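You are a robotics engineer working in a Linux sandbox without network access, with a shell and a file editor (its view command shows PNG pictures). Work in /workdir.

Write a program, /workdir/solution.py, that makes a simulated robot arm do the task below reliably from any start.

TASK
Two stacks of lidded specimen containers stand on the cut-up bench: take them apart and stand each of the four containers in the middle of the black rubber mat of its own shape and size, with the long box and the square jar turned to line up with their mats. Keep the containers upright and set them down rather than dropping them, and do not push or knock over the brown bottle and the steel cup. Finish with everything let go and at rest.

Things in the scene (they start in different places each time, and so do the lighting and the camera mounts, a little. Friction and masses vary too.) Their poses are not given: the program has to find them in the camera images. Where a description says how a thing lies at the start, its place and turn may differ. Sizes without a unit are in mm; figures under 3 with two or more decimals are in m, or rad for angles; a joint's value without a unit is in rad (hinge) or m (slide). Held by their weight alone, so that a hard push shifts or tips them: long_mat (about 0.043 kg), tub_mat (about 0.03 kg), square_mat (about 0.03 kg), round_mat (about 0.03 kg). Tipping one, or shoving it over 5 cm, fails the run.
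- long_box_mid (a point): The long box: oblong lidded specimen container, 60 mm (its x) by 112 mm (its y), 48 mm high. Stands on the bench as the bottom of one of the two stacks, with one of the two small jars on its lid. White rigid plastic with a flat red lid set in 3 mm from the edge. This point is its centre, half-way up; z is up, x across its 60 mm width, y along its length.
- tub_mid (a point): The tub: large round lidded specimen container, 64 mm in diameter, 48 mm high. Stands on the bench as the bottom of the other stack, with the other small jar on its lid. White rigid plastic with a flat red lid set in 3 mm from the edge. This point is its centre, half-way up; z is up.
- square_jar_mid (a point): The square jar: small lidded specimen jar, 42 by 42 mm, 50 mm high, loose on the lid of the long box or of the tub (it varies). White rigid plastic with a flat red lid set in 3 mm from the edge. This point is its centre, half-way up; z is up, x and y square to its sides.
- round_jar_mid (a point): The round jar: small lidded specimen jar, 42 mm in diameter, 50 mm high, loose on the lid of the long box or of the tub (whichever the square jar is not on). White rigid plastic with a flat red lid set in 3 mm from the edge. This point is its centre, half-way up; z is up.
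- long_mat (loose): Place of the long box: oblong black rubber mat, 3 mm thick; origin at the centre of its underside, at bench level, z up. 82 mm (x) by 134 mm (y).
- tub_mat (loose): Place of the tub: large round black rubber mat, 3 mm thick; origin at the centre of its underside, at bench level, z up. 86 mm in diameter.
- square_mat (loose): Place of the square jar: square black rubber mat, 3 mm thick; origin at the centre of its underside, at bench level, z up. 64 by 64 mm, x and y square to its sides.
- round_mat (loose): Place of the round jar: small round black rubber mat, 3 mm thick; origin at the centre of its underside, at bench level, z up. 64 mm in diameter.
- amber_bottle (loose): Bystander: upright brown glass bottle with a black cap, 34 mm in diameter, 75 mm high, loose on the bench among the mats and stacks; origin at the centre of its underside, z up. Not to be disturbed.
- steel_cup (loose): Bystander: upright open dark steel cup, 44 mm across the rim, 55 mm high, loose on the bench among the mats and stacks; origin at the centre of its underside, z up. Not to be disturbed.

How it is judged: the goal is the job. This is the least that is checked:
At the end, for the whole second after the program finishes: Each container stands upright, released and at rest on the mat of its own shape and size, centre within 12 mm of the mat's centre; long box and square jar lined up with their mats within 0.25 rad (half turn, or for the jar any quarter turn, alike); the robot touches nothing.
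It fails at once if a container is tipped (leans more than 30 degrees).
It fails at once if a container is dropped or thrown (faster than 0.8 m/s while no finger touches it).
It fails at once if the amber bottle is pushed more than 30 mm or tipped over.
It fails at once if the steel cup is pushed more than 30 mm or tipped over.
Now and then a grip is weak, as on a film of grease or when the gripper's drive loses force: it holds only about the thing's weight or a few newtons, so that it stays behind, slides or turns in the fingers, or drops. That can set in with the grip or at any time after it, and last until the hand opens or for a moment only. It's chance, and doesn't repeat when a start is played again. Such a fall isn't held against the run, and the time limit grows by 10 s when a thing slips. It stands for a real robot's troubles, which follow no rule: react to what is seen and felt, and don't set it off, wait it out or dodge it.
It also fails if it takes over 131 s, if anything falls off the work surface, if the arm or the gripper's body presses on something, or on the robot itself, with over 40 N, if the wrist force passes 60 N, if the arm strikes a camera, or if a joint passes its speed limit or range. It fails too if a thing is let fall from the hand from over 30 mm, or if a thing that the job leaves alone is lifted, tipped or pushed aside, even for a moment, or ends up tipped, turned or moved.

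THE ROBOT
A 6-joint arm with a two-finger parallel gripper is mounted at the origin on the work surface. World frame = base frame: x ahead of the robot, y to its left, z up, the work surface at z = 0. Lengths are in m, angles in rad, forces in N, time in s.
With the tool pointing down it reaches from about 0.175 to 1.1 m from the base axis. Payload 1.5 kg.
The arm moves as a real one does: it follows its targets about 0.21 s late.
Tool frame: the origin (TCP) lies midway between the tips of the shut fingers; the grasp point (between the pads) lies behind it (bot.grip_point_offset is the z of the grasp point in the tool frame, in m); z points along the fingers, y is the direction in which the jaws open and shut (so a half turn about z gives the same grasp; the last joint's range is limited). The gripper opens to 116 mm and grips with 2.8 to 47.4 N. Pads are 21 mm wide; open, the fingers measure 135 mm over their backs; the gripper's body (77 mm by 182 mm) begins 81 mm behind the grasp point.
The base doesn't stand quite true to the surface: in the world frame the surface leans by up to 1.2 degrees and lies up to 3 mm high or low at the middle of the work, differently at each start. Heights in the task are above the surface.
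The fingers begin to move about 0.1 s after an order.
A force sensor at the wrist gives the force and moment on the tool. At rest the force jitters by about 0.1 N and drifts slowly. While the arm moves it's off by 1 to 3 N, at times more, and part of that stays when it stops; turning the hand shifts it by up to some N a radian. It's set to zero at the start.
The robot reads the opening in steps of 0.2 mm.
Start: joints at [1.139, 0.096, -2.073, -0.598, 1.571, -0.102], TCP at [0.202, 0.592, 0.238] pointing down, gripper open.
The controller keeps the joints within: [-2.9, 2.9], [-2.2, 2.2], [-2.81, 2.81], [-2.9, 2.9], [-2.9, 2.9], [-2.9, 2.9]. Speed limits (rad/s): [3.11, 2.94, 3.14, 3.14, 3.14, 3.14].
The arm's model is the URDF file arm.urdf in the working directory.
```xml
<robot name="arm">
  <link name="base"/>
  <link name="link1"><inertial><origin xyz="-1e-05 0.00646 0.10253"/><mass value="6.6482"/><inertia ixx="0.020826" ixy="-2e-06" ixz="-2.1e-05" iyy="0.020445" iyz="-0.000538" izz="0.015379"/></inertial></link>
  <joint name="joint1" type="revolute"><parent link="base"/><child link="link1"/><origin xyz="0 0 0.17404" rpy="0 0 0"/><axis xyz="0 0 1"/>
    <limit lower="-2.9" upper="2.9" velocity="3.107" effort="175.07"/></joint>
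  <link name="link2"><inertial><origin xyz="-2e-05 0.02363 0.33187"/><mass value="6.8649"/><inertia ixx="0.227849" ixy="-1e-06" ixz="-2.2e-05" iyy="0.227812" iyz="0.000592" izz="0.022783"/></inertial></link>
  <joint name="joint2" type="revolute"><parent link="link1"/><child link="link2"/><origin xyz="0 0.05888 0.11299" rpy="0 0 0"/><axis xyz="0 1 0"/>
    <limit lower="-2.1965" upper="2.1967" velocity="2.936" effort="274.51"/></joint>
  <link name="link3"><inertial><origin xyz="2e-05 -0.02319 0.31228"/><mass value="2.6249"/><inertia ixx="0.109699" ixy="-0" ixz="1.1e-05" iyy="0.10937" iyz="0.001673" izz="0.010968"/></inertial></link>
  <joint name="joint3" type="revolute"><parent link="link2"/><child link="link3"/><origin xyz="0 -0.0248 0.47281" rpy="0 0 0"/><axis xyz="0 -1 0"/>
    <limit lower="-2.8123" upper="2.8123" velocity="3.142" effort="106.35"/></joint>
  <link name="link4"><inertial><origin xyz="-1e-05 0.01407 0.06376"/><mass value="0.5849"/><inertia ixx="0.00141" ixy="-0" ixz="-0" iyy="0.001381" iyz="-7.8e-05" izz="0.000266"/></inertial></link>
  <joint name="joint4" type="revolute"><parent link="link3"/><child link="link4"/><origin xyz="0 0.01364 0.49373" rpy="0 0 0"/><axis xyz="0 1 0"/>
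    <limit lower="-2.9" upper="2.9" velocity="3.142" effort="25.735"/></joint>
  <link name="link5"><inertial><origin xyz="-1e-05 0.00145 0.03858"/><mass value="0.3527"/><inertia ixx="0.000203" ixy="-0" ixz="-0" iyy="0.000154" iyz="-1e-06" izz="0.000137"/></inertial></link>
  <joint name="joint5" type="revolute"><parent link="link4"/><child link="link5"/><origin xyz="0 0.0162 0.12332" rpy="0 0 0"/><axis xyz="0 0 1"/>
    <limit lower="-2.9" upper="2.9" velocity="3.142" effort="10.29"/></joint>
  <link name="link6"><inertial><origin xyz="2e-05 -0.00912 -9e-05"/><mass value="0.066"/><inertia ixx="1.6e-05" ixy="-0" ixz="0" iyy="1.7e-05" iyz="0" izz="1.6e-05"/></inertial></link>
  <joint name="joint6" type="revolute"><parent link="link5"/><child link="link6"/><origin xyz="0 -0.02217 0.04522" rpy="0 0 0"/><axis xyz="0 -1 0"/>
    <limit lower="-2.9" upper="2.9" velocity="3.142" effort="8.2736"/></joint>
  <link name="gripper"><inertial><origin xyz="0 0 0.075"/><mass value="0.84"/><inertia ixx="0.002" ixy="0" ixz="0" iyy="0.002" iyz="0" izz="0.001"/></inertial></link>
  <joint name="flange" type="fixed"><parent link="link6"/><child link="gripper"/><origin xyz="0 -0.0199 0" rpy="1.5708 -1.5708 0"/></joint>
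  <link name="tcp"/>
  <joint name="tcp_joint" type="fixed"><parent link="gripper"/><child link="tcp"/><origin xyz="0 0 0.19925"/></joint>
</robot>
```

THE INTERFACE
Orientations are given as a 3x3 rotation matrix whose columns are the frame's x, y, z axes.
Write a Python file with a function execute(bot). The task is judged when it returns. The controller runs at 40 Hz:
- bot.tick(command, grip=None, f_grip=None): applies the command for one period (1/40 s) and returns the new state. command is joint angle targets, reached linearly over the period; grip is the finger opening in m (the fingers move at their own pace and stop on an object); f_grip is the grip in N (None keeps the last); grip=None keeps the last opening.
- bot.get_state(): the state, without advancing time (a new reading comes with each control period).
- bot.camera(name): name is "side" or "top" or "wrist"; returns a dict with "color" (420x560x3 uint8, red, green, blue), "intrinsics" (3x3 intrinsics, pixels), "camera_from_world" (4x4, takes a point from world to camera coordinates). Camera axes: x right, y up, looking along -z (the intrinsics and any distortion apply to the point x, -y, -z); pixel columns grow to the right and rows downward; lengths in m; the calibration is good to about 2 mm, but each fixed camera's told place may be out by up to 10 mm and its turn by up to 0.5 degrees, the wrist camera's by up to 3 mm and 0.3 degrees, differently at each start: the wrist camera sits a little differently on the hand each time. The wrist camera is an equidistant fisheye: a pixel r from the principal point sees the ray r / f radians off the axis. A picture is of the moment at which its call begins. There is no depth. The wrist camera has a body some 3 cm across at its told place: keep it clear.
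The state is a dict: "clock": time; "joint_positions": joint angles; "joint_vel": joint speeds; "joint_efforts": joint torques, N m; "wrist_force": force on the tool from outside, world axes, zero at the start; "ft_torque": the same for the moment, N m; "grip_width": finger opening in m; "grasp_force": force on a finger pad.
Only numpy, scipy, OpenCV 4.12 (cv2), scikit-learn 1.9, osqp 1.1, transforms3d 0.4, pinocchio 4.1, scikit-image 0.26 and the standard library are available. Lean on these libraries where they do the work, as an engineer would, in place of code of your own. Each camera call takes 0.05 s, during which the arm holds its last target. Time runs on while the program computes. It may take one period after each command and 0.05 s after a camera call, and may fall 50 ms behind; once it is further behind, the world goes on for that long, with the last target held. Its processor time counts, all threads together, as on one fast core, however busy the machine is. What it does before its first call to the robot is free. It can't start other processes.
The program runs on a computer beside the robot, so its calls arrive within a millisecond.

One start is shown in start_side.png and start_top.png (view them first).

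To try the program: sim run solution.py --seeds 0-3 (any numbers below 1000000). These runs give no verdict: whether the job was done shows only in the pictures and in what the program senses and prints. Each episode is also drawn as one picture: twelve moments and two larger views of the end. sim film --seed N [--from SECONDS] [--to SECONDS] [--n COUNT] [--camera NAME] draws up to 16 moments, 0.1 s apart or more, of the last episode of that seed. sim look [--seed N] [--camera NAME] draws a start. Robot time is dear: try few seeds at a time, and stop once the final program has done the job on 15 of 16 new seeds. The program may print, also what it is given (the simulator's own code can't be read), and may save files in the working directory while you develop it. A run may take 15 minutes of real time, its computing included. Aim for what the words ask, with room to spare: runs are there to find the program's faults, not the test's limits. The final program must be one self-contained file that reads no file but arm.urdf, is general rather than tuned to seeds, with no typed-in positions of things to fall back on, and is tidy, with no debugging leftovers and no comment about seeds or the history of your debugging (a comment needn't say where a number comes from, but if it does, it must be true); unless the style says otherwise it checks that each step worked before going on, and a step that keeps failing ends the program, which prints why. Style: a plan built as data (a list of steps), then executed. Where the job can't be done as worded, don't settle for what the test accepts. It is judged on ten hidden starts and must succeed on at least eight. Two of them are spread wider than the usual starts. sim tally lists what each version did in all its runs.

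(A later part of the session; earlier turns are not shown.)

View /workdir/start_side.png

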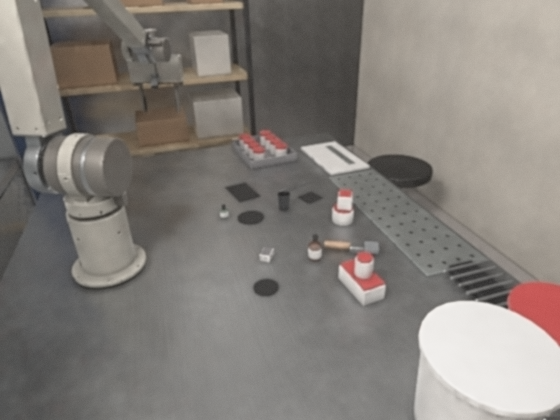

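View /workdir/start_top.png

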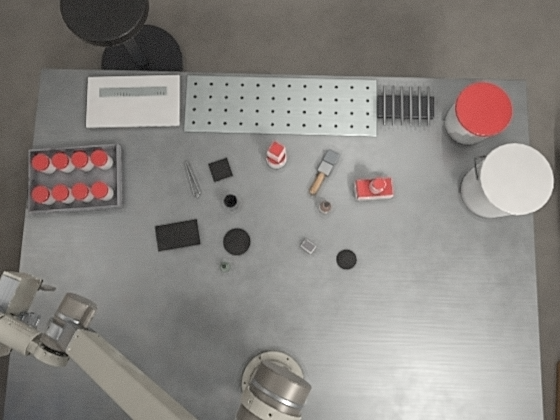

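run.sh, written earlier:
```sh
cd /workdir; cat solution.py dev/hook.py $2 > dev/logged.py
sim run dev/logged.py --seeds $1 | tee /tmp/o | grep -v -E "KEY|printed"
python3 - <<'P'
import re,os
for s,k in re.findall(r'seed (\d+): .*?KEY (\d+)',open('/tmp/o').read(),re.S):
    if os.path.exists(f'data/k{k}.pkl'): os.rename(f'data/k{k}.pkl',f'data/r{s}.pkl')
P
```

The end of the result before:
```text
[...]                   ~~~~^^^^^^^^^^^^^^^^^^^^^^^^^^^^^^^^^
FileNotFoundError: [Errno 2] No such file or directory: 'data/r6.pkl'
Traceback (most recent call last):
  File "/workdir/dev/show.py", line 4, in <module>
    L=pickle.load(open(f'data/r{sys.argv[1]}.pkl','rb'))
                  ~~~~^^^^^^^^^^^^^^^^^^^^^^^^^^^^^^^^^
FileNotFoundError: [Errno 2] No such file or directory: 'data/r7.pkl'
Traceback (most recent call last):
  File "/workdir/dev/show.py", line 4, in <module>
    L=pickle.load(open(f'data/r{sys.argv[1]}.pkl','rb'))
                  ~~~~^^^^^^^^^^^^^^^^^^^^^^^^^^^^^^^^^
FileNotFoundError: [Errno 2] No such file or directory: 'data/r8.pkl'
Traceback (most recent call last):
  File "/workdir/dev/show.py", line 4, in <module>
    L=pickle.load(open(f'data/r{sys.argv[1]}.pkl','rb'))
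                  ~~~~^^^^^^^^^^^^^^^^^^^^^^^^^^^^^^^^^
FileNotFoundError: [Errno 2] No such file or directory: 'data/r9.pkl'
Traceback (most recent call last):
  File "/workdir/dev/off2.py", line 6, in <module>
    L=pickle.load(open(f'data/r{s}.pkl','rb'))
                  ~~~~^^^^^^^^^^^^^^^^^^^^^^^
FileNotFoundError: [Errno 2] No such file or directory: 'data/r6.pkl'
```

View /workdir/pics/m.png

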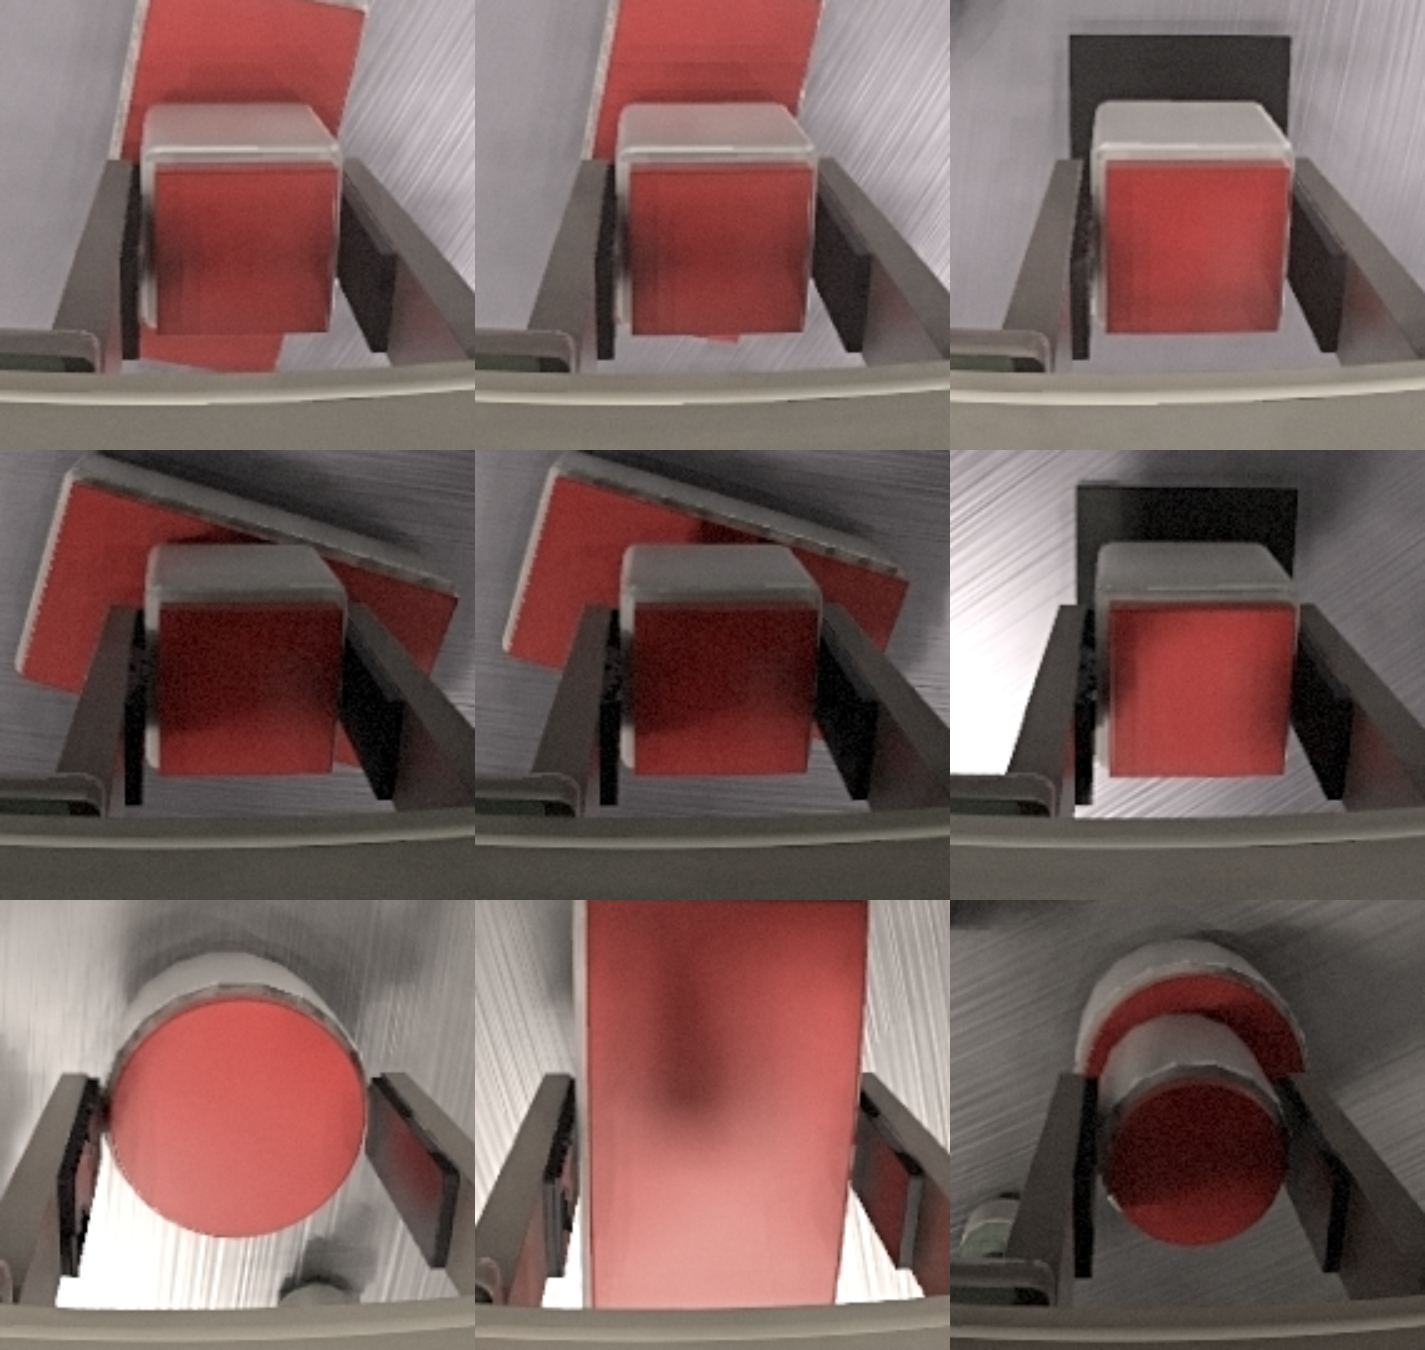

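```bash
cd /workdir; sed -i 's/ report_lost/ lower_onto/' dev/hook.py; wc -l solution.py; bash dev/run.sh 6-9; for s in 6 7 8 9; do echo == $s; python3 dev/show.py $s | grep -E "in_hand|dark"; done;  python3 dev/off2.py 2 5 6 7 8 9
```

View /workdir/pics/m.png

```text
994 solution.py
seed 6: ran (82.81 s, 1.81 s of it while the program computed)
  peaks (forces smoothed over 0.04 s; joint_speed as a share of its limit): {'wrist_N': 7.31, 'joint_speed': 0.54}
    the square jar is 0.6 mm and 0.002 rad off its mat's middle
    the round jar is 0.3 mm and 0.000 rad off its mat's middle
    step 'lift' failed, trying again: the grip on the tub did not hold
    the tub is 0.4 mm and 0.000 rad off its mat's middle
    the long box is 0.1 mm and 0.002 rad off its mat's middle
    all four containers stand on their mats
seed 7: ran (86.71 s, 1.81 s of it while the program computed)
  peaks (forces smoothed over 0.04 s; joint_speed as a share of its limit): {'wrist_N': 12.33, 'joint_speed': 0.55}
    step 'lift' failed, trying again: the grip on the square jar did not hold
    the square jar is 0.3 mm and 0.002 rad off its mat's middle
    the round jar is 0.3 mm and 0.000 rad off its mat's middle
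    the tub is 0.4 mm and 0.000 rad off its mat's middle
    step 'lift' failed, trying again: the grip on the long box did not hold
    the long box is 0.8 mm and 0.002 rad off its mat's middle
    all four containers stand on their mats
seed 8: ran (74.28 s, 1.73 s of it while the program computed)
  peaks (forces smoothed over 0.04 s; joint_speed as a share of its limit): {'wrist_N': 9.69, 'joint_speed': 0.54}
    the square jar is 0.5 mm and 0.001 rad off its mat's middle
    the round jar is 0.3 mm and 0.000 rad off its mat's middle
    the tub is 0.3 mm and 0.000 rad off its mat's middle
    the long box is 0.8 mm and 0.004 rad off its mat's middle
    all four containers stand on their mats
seed 9: ran (74.93 s, 1.75 s of it while the program computed)
  peaks (forces smoothed over 0.04 s; joint_speed as a share of its limit): {'wrist_N': 14.76, 'joint_speed': 0.54}
    the square jar is 0.7 mm and 0.008 rad off its mat's middle
    step 'lift' failed, trying again: the grip on the round jar did not hold
    the round jar is 1.1 mm and 0.000 rad off its mat's middle
    the tub is 0.2 mm and 0.000 rad off its mat's middle
    the long box is 0.4 mm and 0.001 rad off its mat's middle
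    all four containers stand on their mats
seed 6 drawn, picture: /workdir/pics/film_35_6.png
seed 7 drawn, picture: /workdir/pics/film_35_7.png
seed 8 drawn, picture: /workdir/pics/film_35_8.png
seed 9 drawn, picture: /workdir/pics/film_35_9.png
4 run
== 6
23.68      look_in_hand [ 0.0012 -0.     -0.0327] [-0.0095 -0.0003] held [ 0.0006  0.     -0.0304]
24.66      look_in_hand [ 0.001  -0.     -0.0329] [-0.027  -0.0003] held [ 0.0006  0.     -0.0304]
28.86      look_in_hand [ 0.0014  0.0001 -0.0328] [ 0.0003 -0.0003] held [ 0.0006  0.     -0.0304]
33.36      fit dark 0.064 [0.6732 0.2128] h 0.0031 yaw 1.477 lean 0.000 sup 1.00
36.41      look_in_hand [-0.0004  0.0007 -0.0282] [ 0.0092 -0.0001] held [-0.0002  0.     -0.0299]
37.38      look_in_hand [-0.0003  0.0005 -0.0288] [ 0.0279 -0.0001] held [-0.0002  0.     -0.0299]
41.81      look_in_hand [-0.0003  0.0004 -0.029 ] [-0.0038 -0.0001] held [-0.0002  0.     -0.0299]
46.11      fit dark 0.064 [ 0.6416 -0.3245] h 0.0030 yaw 1.571 lean 0.000 sup 1.00
50.63      look_in_hand [-0.0005  0.0002 -0.0312] [-0.0047 -0.0003] held [-0.0005  0.     -0.0299]
50.96      look_in_hand [-0.0005  0.0002 -0.0313] [-0.0071 -0.0003] held [-0.0005  0.     -0.0299]
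55.96      look_in_hand [ 0.0006  0.0002 -0.0313] [-0.0073  0.0006] held [ 0.0006  0.     -0.0303]
56.93      look_in_hand [ 0.0006  0.0002 -0.0314] [-0.0107  0.0007] held [ 0.0006  0.     -0.0303]
60.56      look_in_hand [ 0.0006  0.0002 -0.0315] [-0.0121  0.0007] held [ 0.0006  0.     -0.0303]
66.08      fit dark 0.086 [ 0.4869 -0.0748] h 0.0031 yaw 0.785 lean 0.000 sup 1.00
70.93      look_in_hand [ 0.      0.0001 -0.0304] [-0.0029  0.0006] held [ 0.0001  0.     -0.0298]
71.91      look_in_hand [-0.0001  0.0001 -0.0304] [-0.0044  0.0006] held [ 0.0001  0.     -0.0298]
75.88      look_in_hand [-0.      0.0001 -0.0304] [-0.0041  0.0006] held [ 0.0001  0.     -0.0298]
81.36      fit dark 0.082 [ 0.5969 -0.0466] h 0.0029 yaw 0.280 lean 0.000 sup 1.00
== 7
23.18      look_in_hand [ 0.001   0.0001 -0.0323] [0.0177 0.    ] held [ 0.0001  0.     -0.0301]
23.53      look_in_hand [ 0.001   0.     -0.0322] [0.0142 0.    ] held [ 0.0001  0.     -0.0301]
28.43      look_in_hand [ 0.0009  0.0001 -0.033 ] [0.0175 0.0003] held [ 0.0002  0.     -0.031 ]
29.41      look_in_hand [ 0.001   0.0001 -0.0331] [0.0177 0.0003] held [ 0.0002  0.     -0.031 ]
34.16      look_in_hand [ 0.0002  0.0001 -0.0324] [-0.0291  0.0003] held [ 0.0002  0.     -0.031 ]
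38.73      fit dark 0.064 [ 0.4515 -0.2355] h 0.0033 yaw 2.255 lean 0.000 sup 1.00
41.93      look_in_hand [-0.0012  0.0003 -0.0284] [-0.0014  0.    ] held [-0.      0.     -0.0296]
42.91      look_in_hand [-0.0013  0.0003 -0.0281] [ 0.0079 -0.    ] held [-0.      0.     -0.0296]
46.03      look_in_hand [-0.0011  0.0002 -0.0286] [ 0.0077 -0.    ] held [-0.      0.     -0.0296]
50.56      fit dark 0.064 [ 0.5619 -0.0642] h 0.0030 yaw 1.571 lean 0.000 sup 1.00
55.51      look_in_hand [-0.0002  0.0002 -0.0319] [ 0.0121 -0.0006] held [-0.0005  0.     -0.0305]
56.48      look_in_hand [-0.0002  0.0002 -0.0319] [ 0.0136 -0.0006] held [-0.0005  0.     -0.0305]
59.83      look_in_hand [-0.0003  0.0002 -0.0318] [ 0.0088 -0.0006] held [-0.0005  0.     -0.0305]
64.73      fit dark 0.086 [0.5918 0.1982] h 0.0031 yaw 1.571 lean 0.000 sup 1.00
69.76      look_in_hand [-0.0008  0.     -0.0294] [ 0.002 -0.003] held [ 0.      0.     -0.0292]
70.73      look_in_hand [ 0.0001  0.0001 -0.0149] [ 0.0044 -0.003 ] held [ 0.      0.     -0.0292]
76.33      look_in_hand [-0.0008  0.     -0.0299] [ 0.0034 -0.0021] held [-0.0006  0.     -0.0297]
77.31      look_in_hand [-0.0009  0.0001 -0.0298] [ 0.0031 -0.0021] held [-0.0006  0.     -0.0297]
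81.06      look_in_hand [-0.0009  0.0001 -0.0297] [ 0.0022 -0.0021] held [-0.0006  0.     -0.0297]
85.26      fit dark 0.082 [0.4227 0.0031] h 0.0030 yaw 2.965 lean 0.000 sup 1.00
== 8
22.68      look_in_hand [-0.0002 -0.0001 -0.0309] [-0.0056 -0.0004] held [-0.0003  0.     -0.0296]
23.66      look_in_hand [-0.0004 -0.0001 -0.0308] [-0.0188 -0.0005] held [-0.0003  0.     -0.0296]
25.78      look_in_hand [ 0.     -0.0001 -0.0312] [ 0.0014 -0.0004] held [-0.0003  0.     -0.0296]
31.53      fit dark 0.064 [0.5941 0.3217] h 0.0030 yaw 0.206 lean 0.000 sup 1.00
34.63      look_in_hand [-0.0006  0.0005 -0.0283] [ 0.0005 -0.0003] held [ 0.0003  0.     -0.0298]
35.61      look_in_hand [-0.0006  0.0004 -0.0282] [ 0.0112 -0.0002] held [ 0.0003  0.     -0.0298]
40.16      look_in_hand [-0.0007  0.0004 -0.0291] [-0.0205 -0.0003] held [ 0.0003  0.     -0.0298]
44.51      fit dark 0.064 [ 0.6258 -0.2406] h 0.0029 yaw 1.571 lean 0.000 sup 1.00
49.38      look_in_hand [-0.0016  0.0002 -0.0307] [-0.0329  0.0008] held [-0.0011  0.     -0.0297]
50.36      look_in_hand [-0.0016  0.0002 -0.0308] [-0.0445  0.0009] held [-0.0011  0.     -0.0297]
52.86      look_in_hand [-0.0015  0.0001 -0.031 ] [-0.0364  0.0009] held [-0.0011  0.     -0.0297]
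57.43      fit dark 0.086 [ 0.6374 -0.1242] h 0.0029 yaw 0.785 lean 0.000 sup 1.00
62.56      look_in_hand [-0.0001  0.0001 -0.0304] [ 0.0061 -0.0002] held [-0.0002  0.     -0.0297]
63.53      look_in_hand [-0.0002  0.0001 -0.0304] [ 0.0057 -0.0002] held [-0.0002  0.     -0.0297]
68.51      look_in_hand [-0.0002  0.     -0.0304] [ 0.0016 -0.0002] held [-0.0002  0.     -0.0297]
72.83      fit dark 0.082 [ 0.3637 -0.2228] h 0.0032 yaw 2.947 lean 0.000 sup 1.00
== 9
23.38      look_in_hand [ 0.0001  0.0003 -0.031 ] [-0.0321 -0.0004] held [-0.      0.     -0.0296]
24.35      look_in_hand [ 0.0001  0.0002 -0.0313] [-0.0455 -0.0003] held [-0.      0.     -0.0296]
25.77      look_in_hand [ 0.0001  0.0003 -0.0313] [-0.0551 -0.0003] held [-0.      0.     -0.0296]
30.32      fit dark 0.064 [ 0.4205 -0.3071] h 0.0030 yaw 0.336 lean 0.000 sup 1.00
35.00      look_in_hand [ 0.0008  0.0003 -0.0324] [0.0541 0.0003] held [ 0.0002  0.     -0.0309]
35.35      look_in_hand [ 0.0006  0.0004 -0.0322] [0.0718 0.0003] held [ 0.0002  0.     -0.0309]
40.30      look_in_hand [ 0.0017  0.0004 -0.0311] [ 0.0586 -0.0012] held [ 0.0008  0.     -0.0297]
41.27      look_in_hand [ 0.0016  0.0004 -0.0305] [ 0.0711 -0.0012] held [ 0.0008  0.     -0.0297]
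42.90      look_in_hand [ 0.0011  0.0005 -0.0296] [ 0.0178 -0.0012] held [ 0.0008  0.     -0.0297]
47.48      fit dark 0.064 [0.5726 0.3277] h 0.0028 yaw 3.141 lean 0.000 sup 1.00
52.15      look_in_hand [ 0.0001  0.0005 -0.031 ] [-0.0253 -0.0002] held [ 0.0003  0.     -0.0299]
53.12      look_in_hand [ 0.      0.0005 -0.0311] [-0.0367 -0.0002] held [ 0.0003  0.     -0.0299]
57.08      look_in_hand [ 0.0003  0.0004 -0.0312] [-0.0256 -0.0002] held [ 0.0003  0.     -0.0299]
61.50      fit dark 0.086 [ 0.5099 -0.0643] h 0.0030 yaw 0.785 lean 0.000 sup 1.00
65.40      look_in_hand [ 0.0001  0.0004 -0.03  ] [ 0.0146 -0.0003] held [ 0.0001  0.     -0.0299]
66.38      look_in_hand [ 0.0002  0.0004 -0.0301] [ 0.0208 -0.0004] held [ 0.0001  0.     -0.0299]
69.33      look_in_hand [ 0.0001  0.0004 -0.0294] [ 0.004  -0.0004] held [ 0.0001  0.     -0.0299]
73.47      fit dark 0.082 [0.6226 0.0621] h 0.0028 yaw 2.795 lean 0.000 sup 1.00
```

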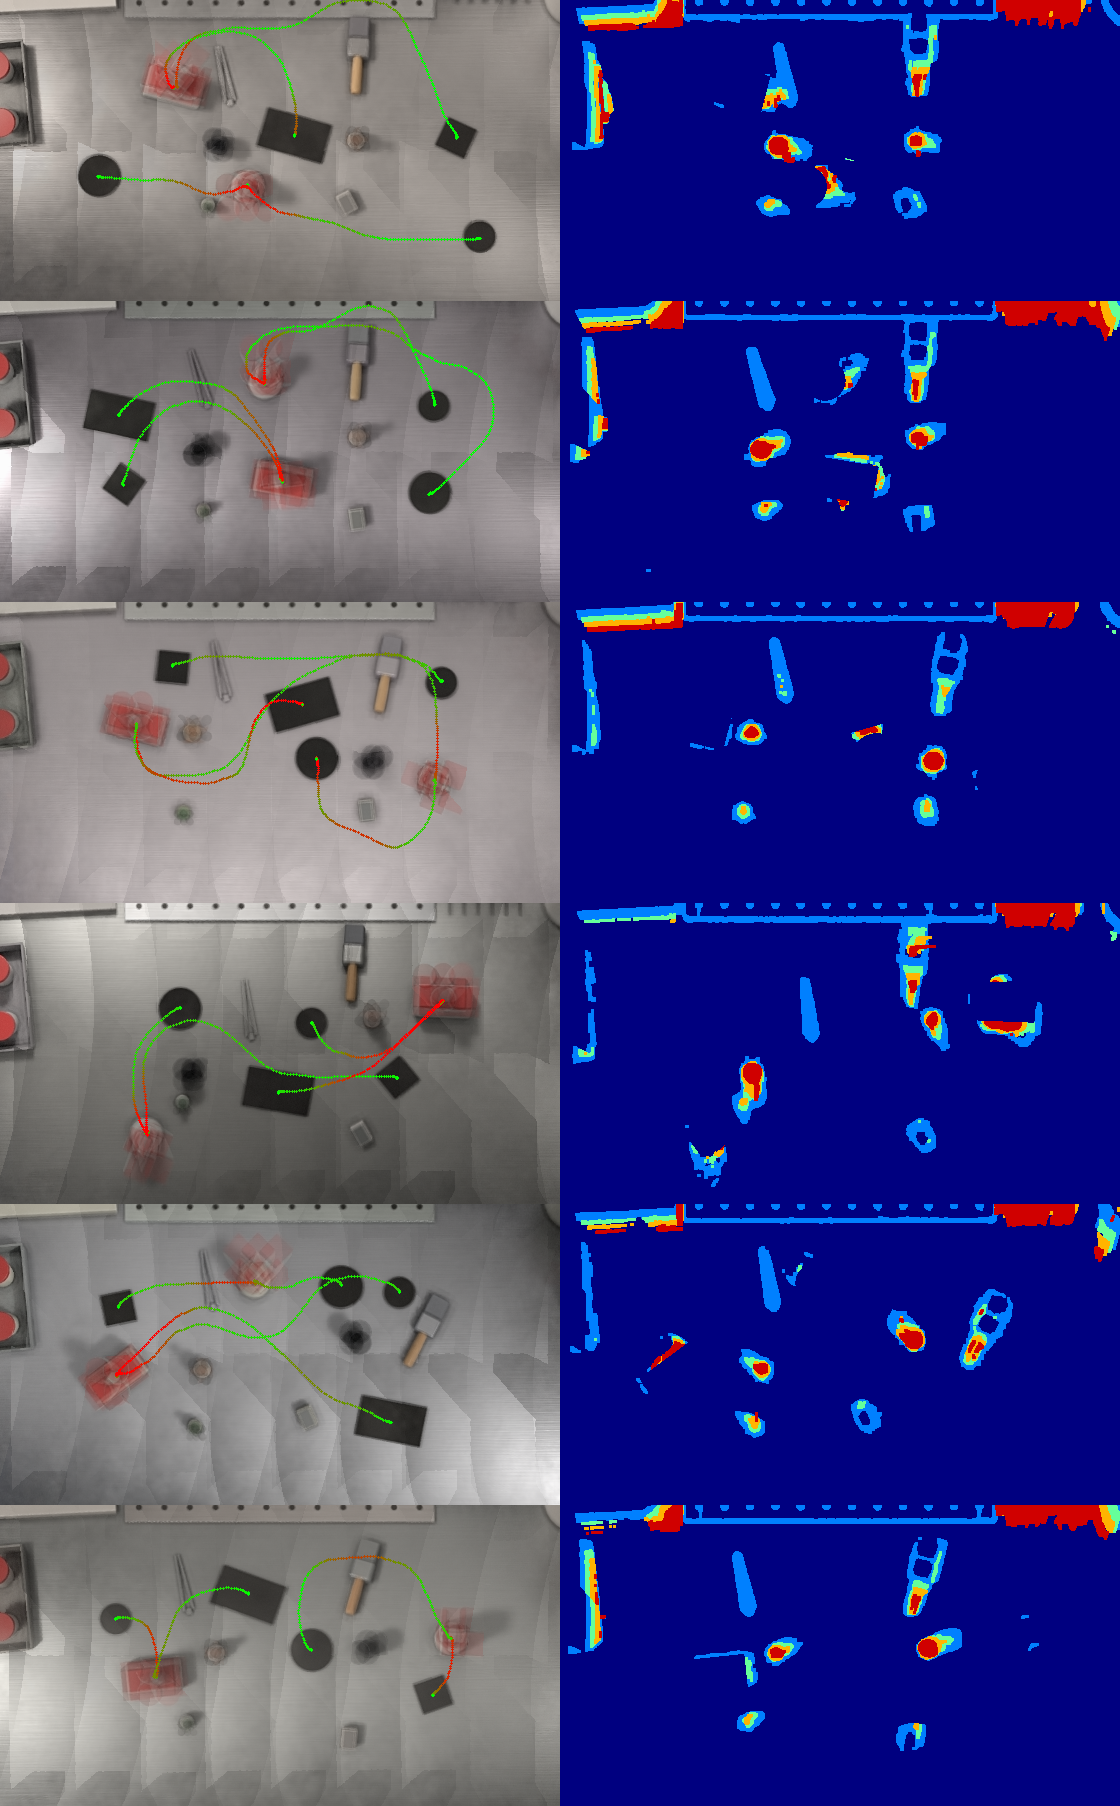

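```bash
cd /workdir; python3 dev/show.py 6 50.5 51.3 2; python3 dev/show.py 7 23.1 23.7 2;python3 dev/show.py 9 34.9 35.5 2; python3 dev/show.py 7 69.7 71.3 4; grep -c "def " solution.py; grep "def " solution.py | sort | uniq -d
```

View /workdir/pics/film_35_7.png

```text
50.53   cmd [ 444.4 -309.8   20.7] act [ 444.6 -309.5   20.7] F [-1.2 -5.2 -0.8] w 63.6 g 18.0 
50.58   cmd [ 444.4 -309.8   20.7] act [ 444.6 -309.5   20.7] F [-1.5 -5.3 -1. ] w 63.6 g 18.0 
50.63      fit red 0.058 [ 0.4448 -0.3091] h 0.0494 yaw 0.000 lean 0.005 sup 1.00
50.63      look_in_hand [-0.0005  0.0002 -0.0312] [-0.0047 -0.0003] held [-0.0005  0.     -0.0299]
50.63 lift tub
50.63   cmd [ 444.4 -309.8   20.7] act [ 444.6 -309.5   20.7] F [-1.6 -5.2 -0.9] w 63.6 g 18.0 
50.73   cmd [ 444.4 -309.8   20.7] act [ 444.6 -309.5   20.7] F [-1.7 -5.   0. ] w 63.9 g 6.7 
50.78   cmd [ 444.4 -309.8   20.7] act [ 444.6 -309.5   20.7] F [-1.7 -5.   0. ] w 63.9 g 5.9 
50.83   cmd [ 444.4 -309.8   20.7] act [ 444.6 -309.5   20.7] F [-1.6 -5.2 -0.2] w 63.9 g 5.8 
50.88   cmd [ 444.4 -309.8   20.7] act [ 444.6 -309.5   20.7] F [-1.5 -5.2 -0.2] w 63.9 g 5.8 
50.93   cmd [ 444.4 -309.8   20.7] act [ 444.6 -309.5   20.7] F [-1.6 -5.2 -0.2] w 63.9 g 5.8 
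50.96      fit red 0.058 [ 0.4448 -0.3091] h 0.0495 yaw 0.000 lean 0.008 sup 1.00
50.96      look_in_hand [-0.0005  0.0002 -0.0313] [-0.0071 -0.0003] held [-0.0005  0.     -0.0299]
50.96 lower_onto tub
51.03 let_go tub
51.03   cmd [ 444.6 -310.    21.4] act [ 444.6 -309.5   20.7] F [-1.5 -5.2 -0.1] w 63.9 g 5.8 
51.08   cmd [ 444.5 -309.8   20.7] act [ 444.6 -309.5   20.7] F [-1.6 -5.2 -0.2] w 63.9 g 5.8 
51.13   cmd [ 444.5 -309.8   20.7] act [ 444.6 -309.5   20.7] F [-1.5 -5.1 -0.2] w 63.9 g 5.8 
51.18   cmd [ 444.5 -309.8   20.7] act [ 444.7 -309.6   20.8] F [-1.6 -5.  -0.1] w 66.7 g 0.0 
51.23   cmd [ 444.5 -309.8   20.7] act [ 445.  -309.9   21. ] F [-1.2 -5.2 -0.5] w 72.0 g 0.0 
51.28   cmd [ 444.5 -309.8   20.7] act [ 445.2 -310.    21.1] F [-1.6 -5.3 -0.3] w 77.8 g 0.0 
23.13   cmd [343.1 263.6  71.9] act [343.  263.6  71.3] F [-1.5 -2.8  1.8] w 42.0 g 18.0 
23.18      fit red 0.036 [0.3439 0.2625] h 0.1008 yaw 1.175 lean 0.032 sup 1.00
23.18      look_in_hand [ 0.001   0.0001 -0.0323] [0.0177 0.    ] held [ 0.0001  0.     -0.0301]
23.18 lift square jar
23.18   cmd [343.1 263.6  71.9] act [343.  263.6  71.3] F [-1.7 -2.9  2.7] w 42.0 g 18.0 
23.28   cmd [343.1 263.6  72. ] act [343.  263.6  71.3] F [-0.7 -2.2  0.5] w 42.0 g 7.6 
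23.33   cmd [343.1 263.6  71.9] act [342.9 263.5  71.2] F [-0.7 -2.4 -0.1] w 42.0 g 3.7 
23.38   cmd [343.1 263.6  71.9] act [342.8 263.5  71.2] F [-0.9 -2.4 -0.4] w 42.0 g 3.4 
23.43   cmd [343.1 263.6  71.9] act [342.8 263.5  71.3] F [-1.  -2.5 -0.3] w 42.0 g 3.3 
23.48   cmd [343.1 263.6  71.9] act [342.9 263.5  71.5] F [-1.  -2.5 -0.4] w 42.0 g 3.3 
23.53      fit red 0.036 [0.3439 0.2625] h 0.1009 yaw 1.175 lean 0.029 sup 1.00
23.53      look_in_hand [ 0.001   0.     -0.0322] [0.0142 0.    ] held [ 0.0001  0.     -0.0301]
23.53 lower_onto square jar
23.53   cmd [343.1 263.6  71.9] act [342.9 263.6  71.6] F [-1.2 -2.4 -0.5] w 42.0 g 3.3 
23.61 let_go square jar
23.63   cmd [343.1 263.6  71.6] act [343.  263.6  71.8] F [-1.1 -2.6 -0.4] w 42.0 g 3.3 {'grip': 0.06, 'f_grip': None}
23.68   cmd [343.1 263.6  71.6] act [343.  263.6  71.8] F [-1.  -2.5 -0.5] w 42.0 g 3.3 
34.92   cmd [458.3 245.7  67.6] act [457.  245.8  66.8] F [-3.7 -0.4  0.3] w 41.5 g 18.0 
34.98   cmd [458.3 245.7  67.6] act [457.  245.8  66.8] F [-3.7 -0.3  0.4] w 41.5 g 18.0 
35.00      fit red 0.036 [0.4574 0.2452] h 0.1002 yaw -0.008 lean 0.054 sup 0.89
35.00      look_in_hand [ 0.0008  0.0003 -0.0324] [0.0541 0.0003] held [ 0.0002  0.     -0.0309]
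35.00 lift round jar
35.08   cmd [458.3 245.7  67.6] act [457.  245.8  66.7] F [-3.5 -0.3 -0.2] w 41.8 g 11.0 
35.12   cmd [458.3 245.7  67.7] act [456.9 245.8  66.7] F [-3.7 -0.3  0.6] w 41.8 g 7.2 
35.17   cmd [458.3 245.7  67.7] act [456.8 245.7  66.6] F [-3.6 -0.4  0.5] w 41.8 g 6.8 
35.23   cmd [458.3 245.7  67.7] act [456.7 245.7  66.5] F [-3.4 -0.2  0.4] w 41.8 g 6.8 
35.27   cmd [458.3 245.7  67.7] act [456.7 245.7  66.5] F [-3.3 -0.2  0.5] w 41.8 g 6.8 
35.33   cmd [458.3 245.7  67.7] act [456.7 245.7  66.5] F [-4.  -0.3 -0.2] w 41.8 g 6.8 
35.35      fit red 0.036 [0.457  0.2452] h 0.0997 yaw -0.008 lean 0.072 sup 0.86
35.35      look_in_hand [ 0.0006  0.0004 -0.0322] [0.0718 0.0003] held [ 0.0002  0.     -0.0309]
35.35 lower_onto round jar
35.42 let_go round jar
35.42   cmd [457.  245.2  64.3] act [456.9 245.8  66.6] F [-4.  -0.4 -1. ] w 41.8 g 6.8 
35.48   cmd [458.3 245.7  66.5] act [457.1 245.9  66.7] F [-4.2 -0.2 -0.8] w 41.8 g 6.8 
69.73   cmd [ 603.1 -325.1   15.6] act [ 604.7 -326.2   16.9] F [-3.  -3.8  4.6] w 59.9 g 18.0 
69.76      fit red 0.054 [ 0.6042 -0.3258] h 0.0489 yaw -0.034 lean 0.000 sup 1.00
69.76      look_in_hand [-0.0008  0.     -0.0294] [ 0.002 -0.003] held [ 0.      0.     -0.0292]
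69.76 lift long box
69.88   cmd [ 603.2 -325.1   15.9] act [ 604.5 -325.7   16.6] F [-1.6 -2.7  0.9] w 59.9 g 12.2 
69.98   cmd [ 603.4 -325.3   18.6] act [ 603.8 -325.1   16. ] F [-2.  -2.4  0.8] w 59.9 g 11.6 
70.08   cmd [ 603.1 -325.1   22.3] act [ 603.5 -324.8   15.7] F [-2.  -2.5  0.8] w 59.9 g 11.6 
70.18   cmd [ 603.1 -325.1   28. ] act [ 603.  -324.5   16.1] F [-2.  -2.6 -1.2] w 59.9 g 11.6 
70.28   cmd [ 603.4 -325.3   32.3] act [ 602.1 -323.9   19.5] F [-2.8 -2.4 -1.6] w 59.9 g 11.6 
70.38   cmd [ 603.3 -325.2   32.5] act [ 602.8 -324.4   26. ] F [-2.8 -1.8 -1.2] w 59.9 g 11.6 
70.48   cmd [ 603.1 -325.1   31.6] act [ 603.4 -324.8   30.6] F [-3.5 -2.2 -1. ] w 59.9 g 11.6 
70.58   cmd [ 603.1 -325.1   31.6] act [ 603.3 -324.7   31.7] F [-2.3 -2.4 -0.8] w 59.9 g 11.6 
70.68   cmd [ 603.1 -325.1   31.6] act [ 603.2 -324.7   31.6] F [-1.8 -2.4  0.6] w 59.9 g 11.6 
70.73      fit red 0.054 [ 0.6028 -0.325 ] h 0.0490 yaw -0.033 lean 0.005 sup 1.00
70.73      look_in_hand [ 0.0001  0.0001 -0.0149] [ 0.0044 -0.003 ] held [ 0.      0.     -0.0292]
70.73 lower_onto long box
70.81 let_go long box
70.83   cmd [ 603.1 -325.1   31.5] act [ 603.  -324.5   31.4] F [-2.  -2.3  0.9] w 59.9 g 11.6 {'grip': 0.078, 'f_grip': None}
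70.93   cmd [ 603.1 -325.1   31.5] act [ 602.8 -324.4   31.3] F [-2.9 -1.7 -0.2] w 60.8 g 0.0 
71.03   cmd [ 603.1 -325.1   31.5] act [ 602.7 -324.3   31.1] F [-2.5 -1.9 -0.1] w 70.9 g 0.0 
71.13   cmd [ 603.1 -325.1   31.5] act [ 602.7 -324.3   31.1] F [-2.6 -2.  -0.2] w 77.1 g 0.0 
71.23   cmd [ 603.1 -325.1   31.5] act [ 602.7 -324.3   31.1] F [-2.6 -1.9 -0. ] w 77.8 g 0.0 
92
        def residuals(x):
    def __init__(self, bot):
```

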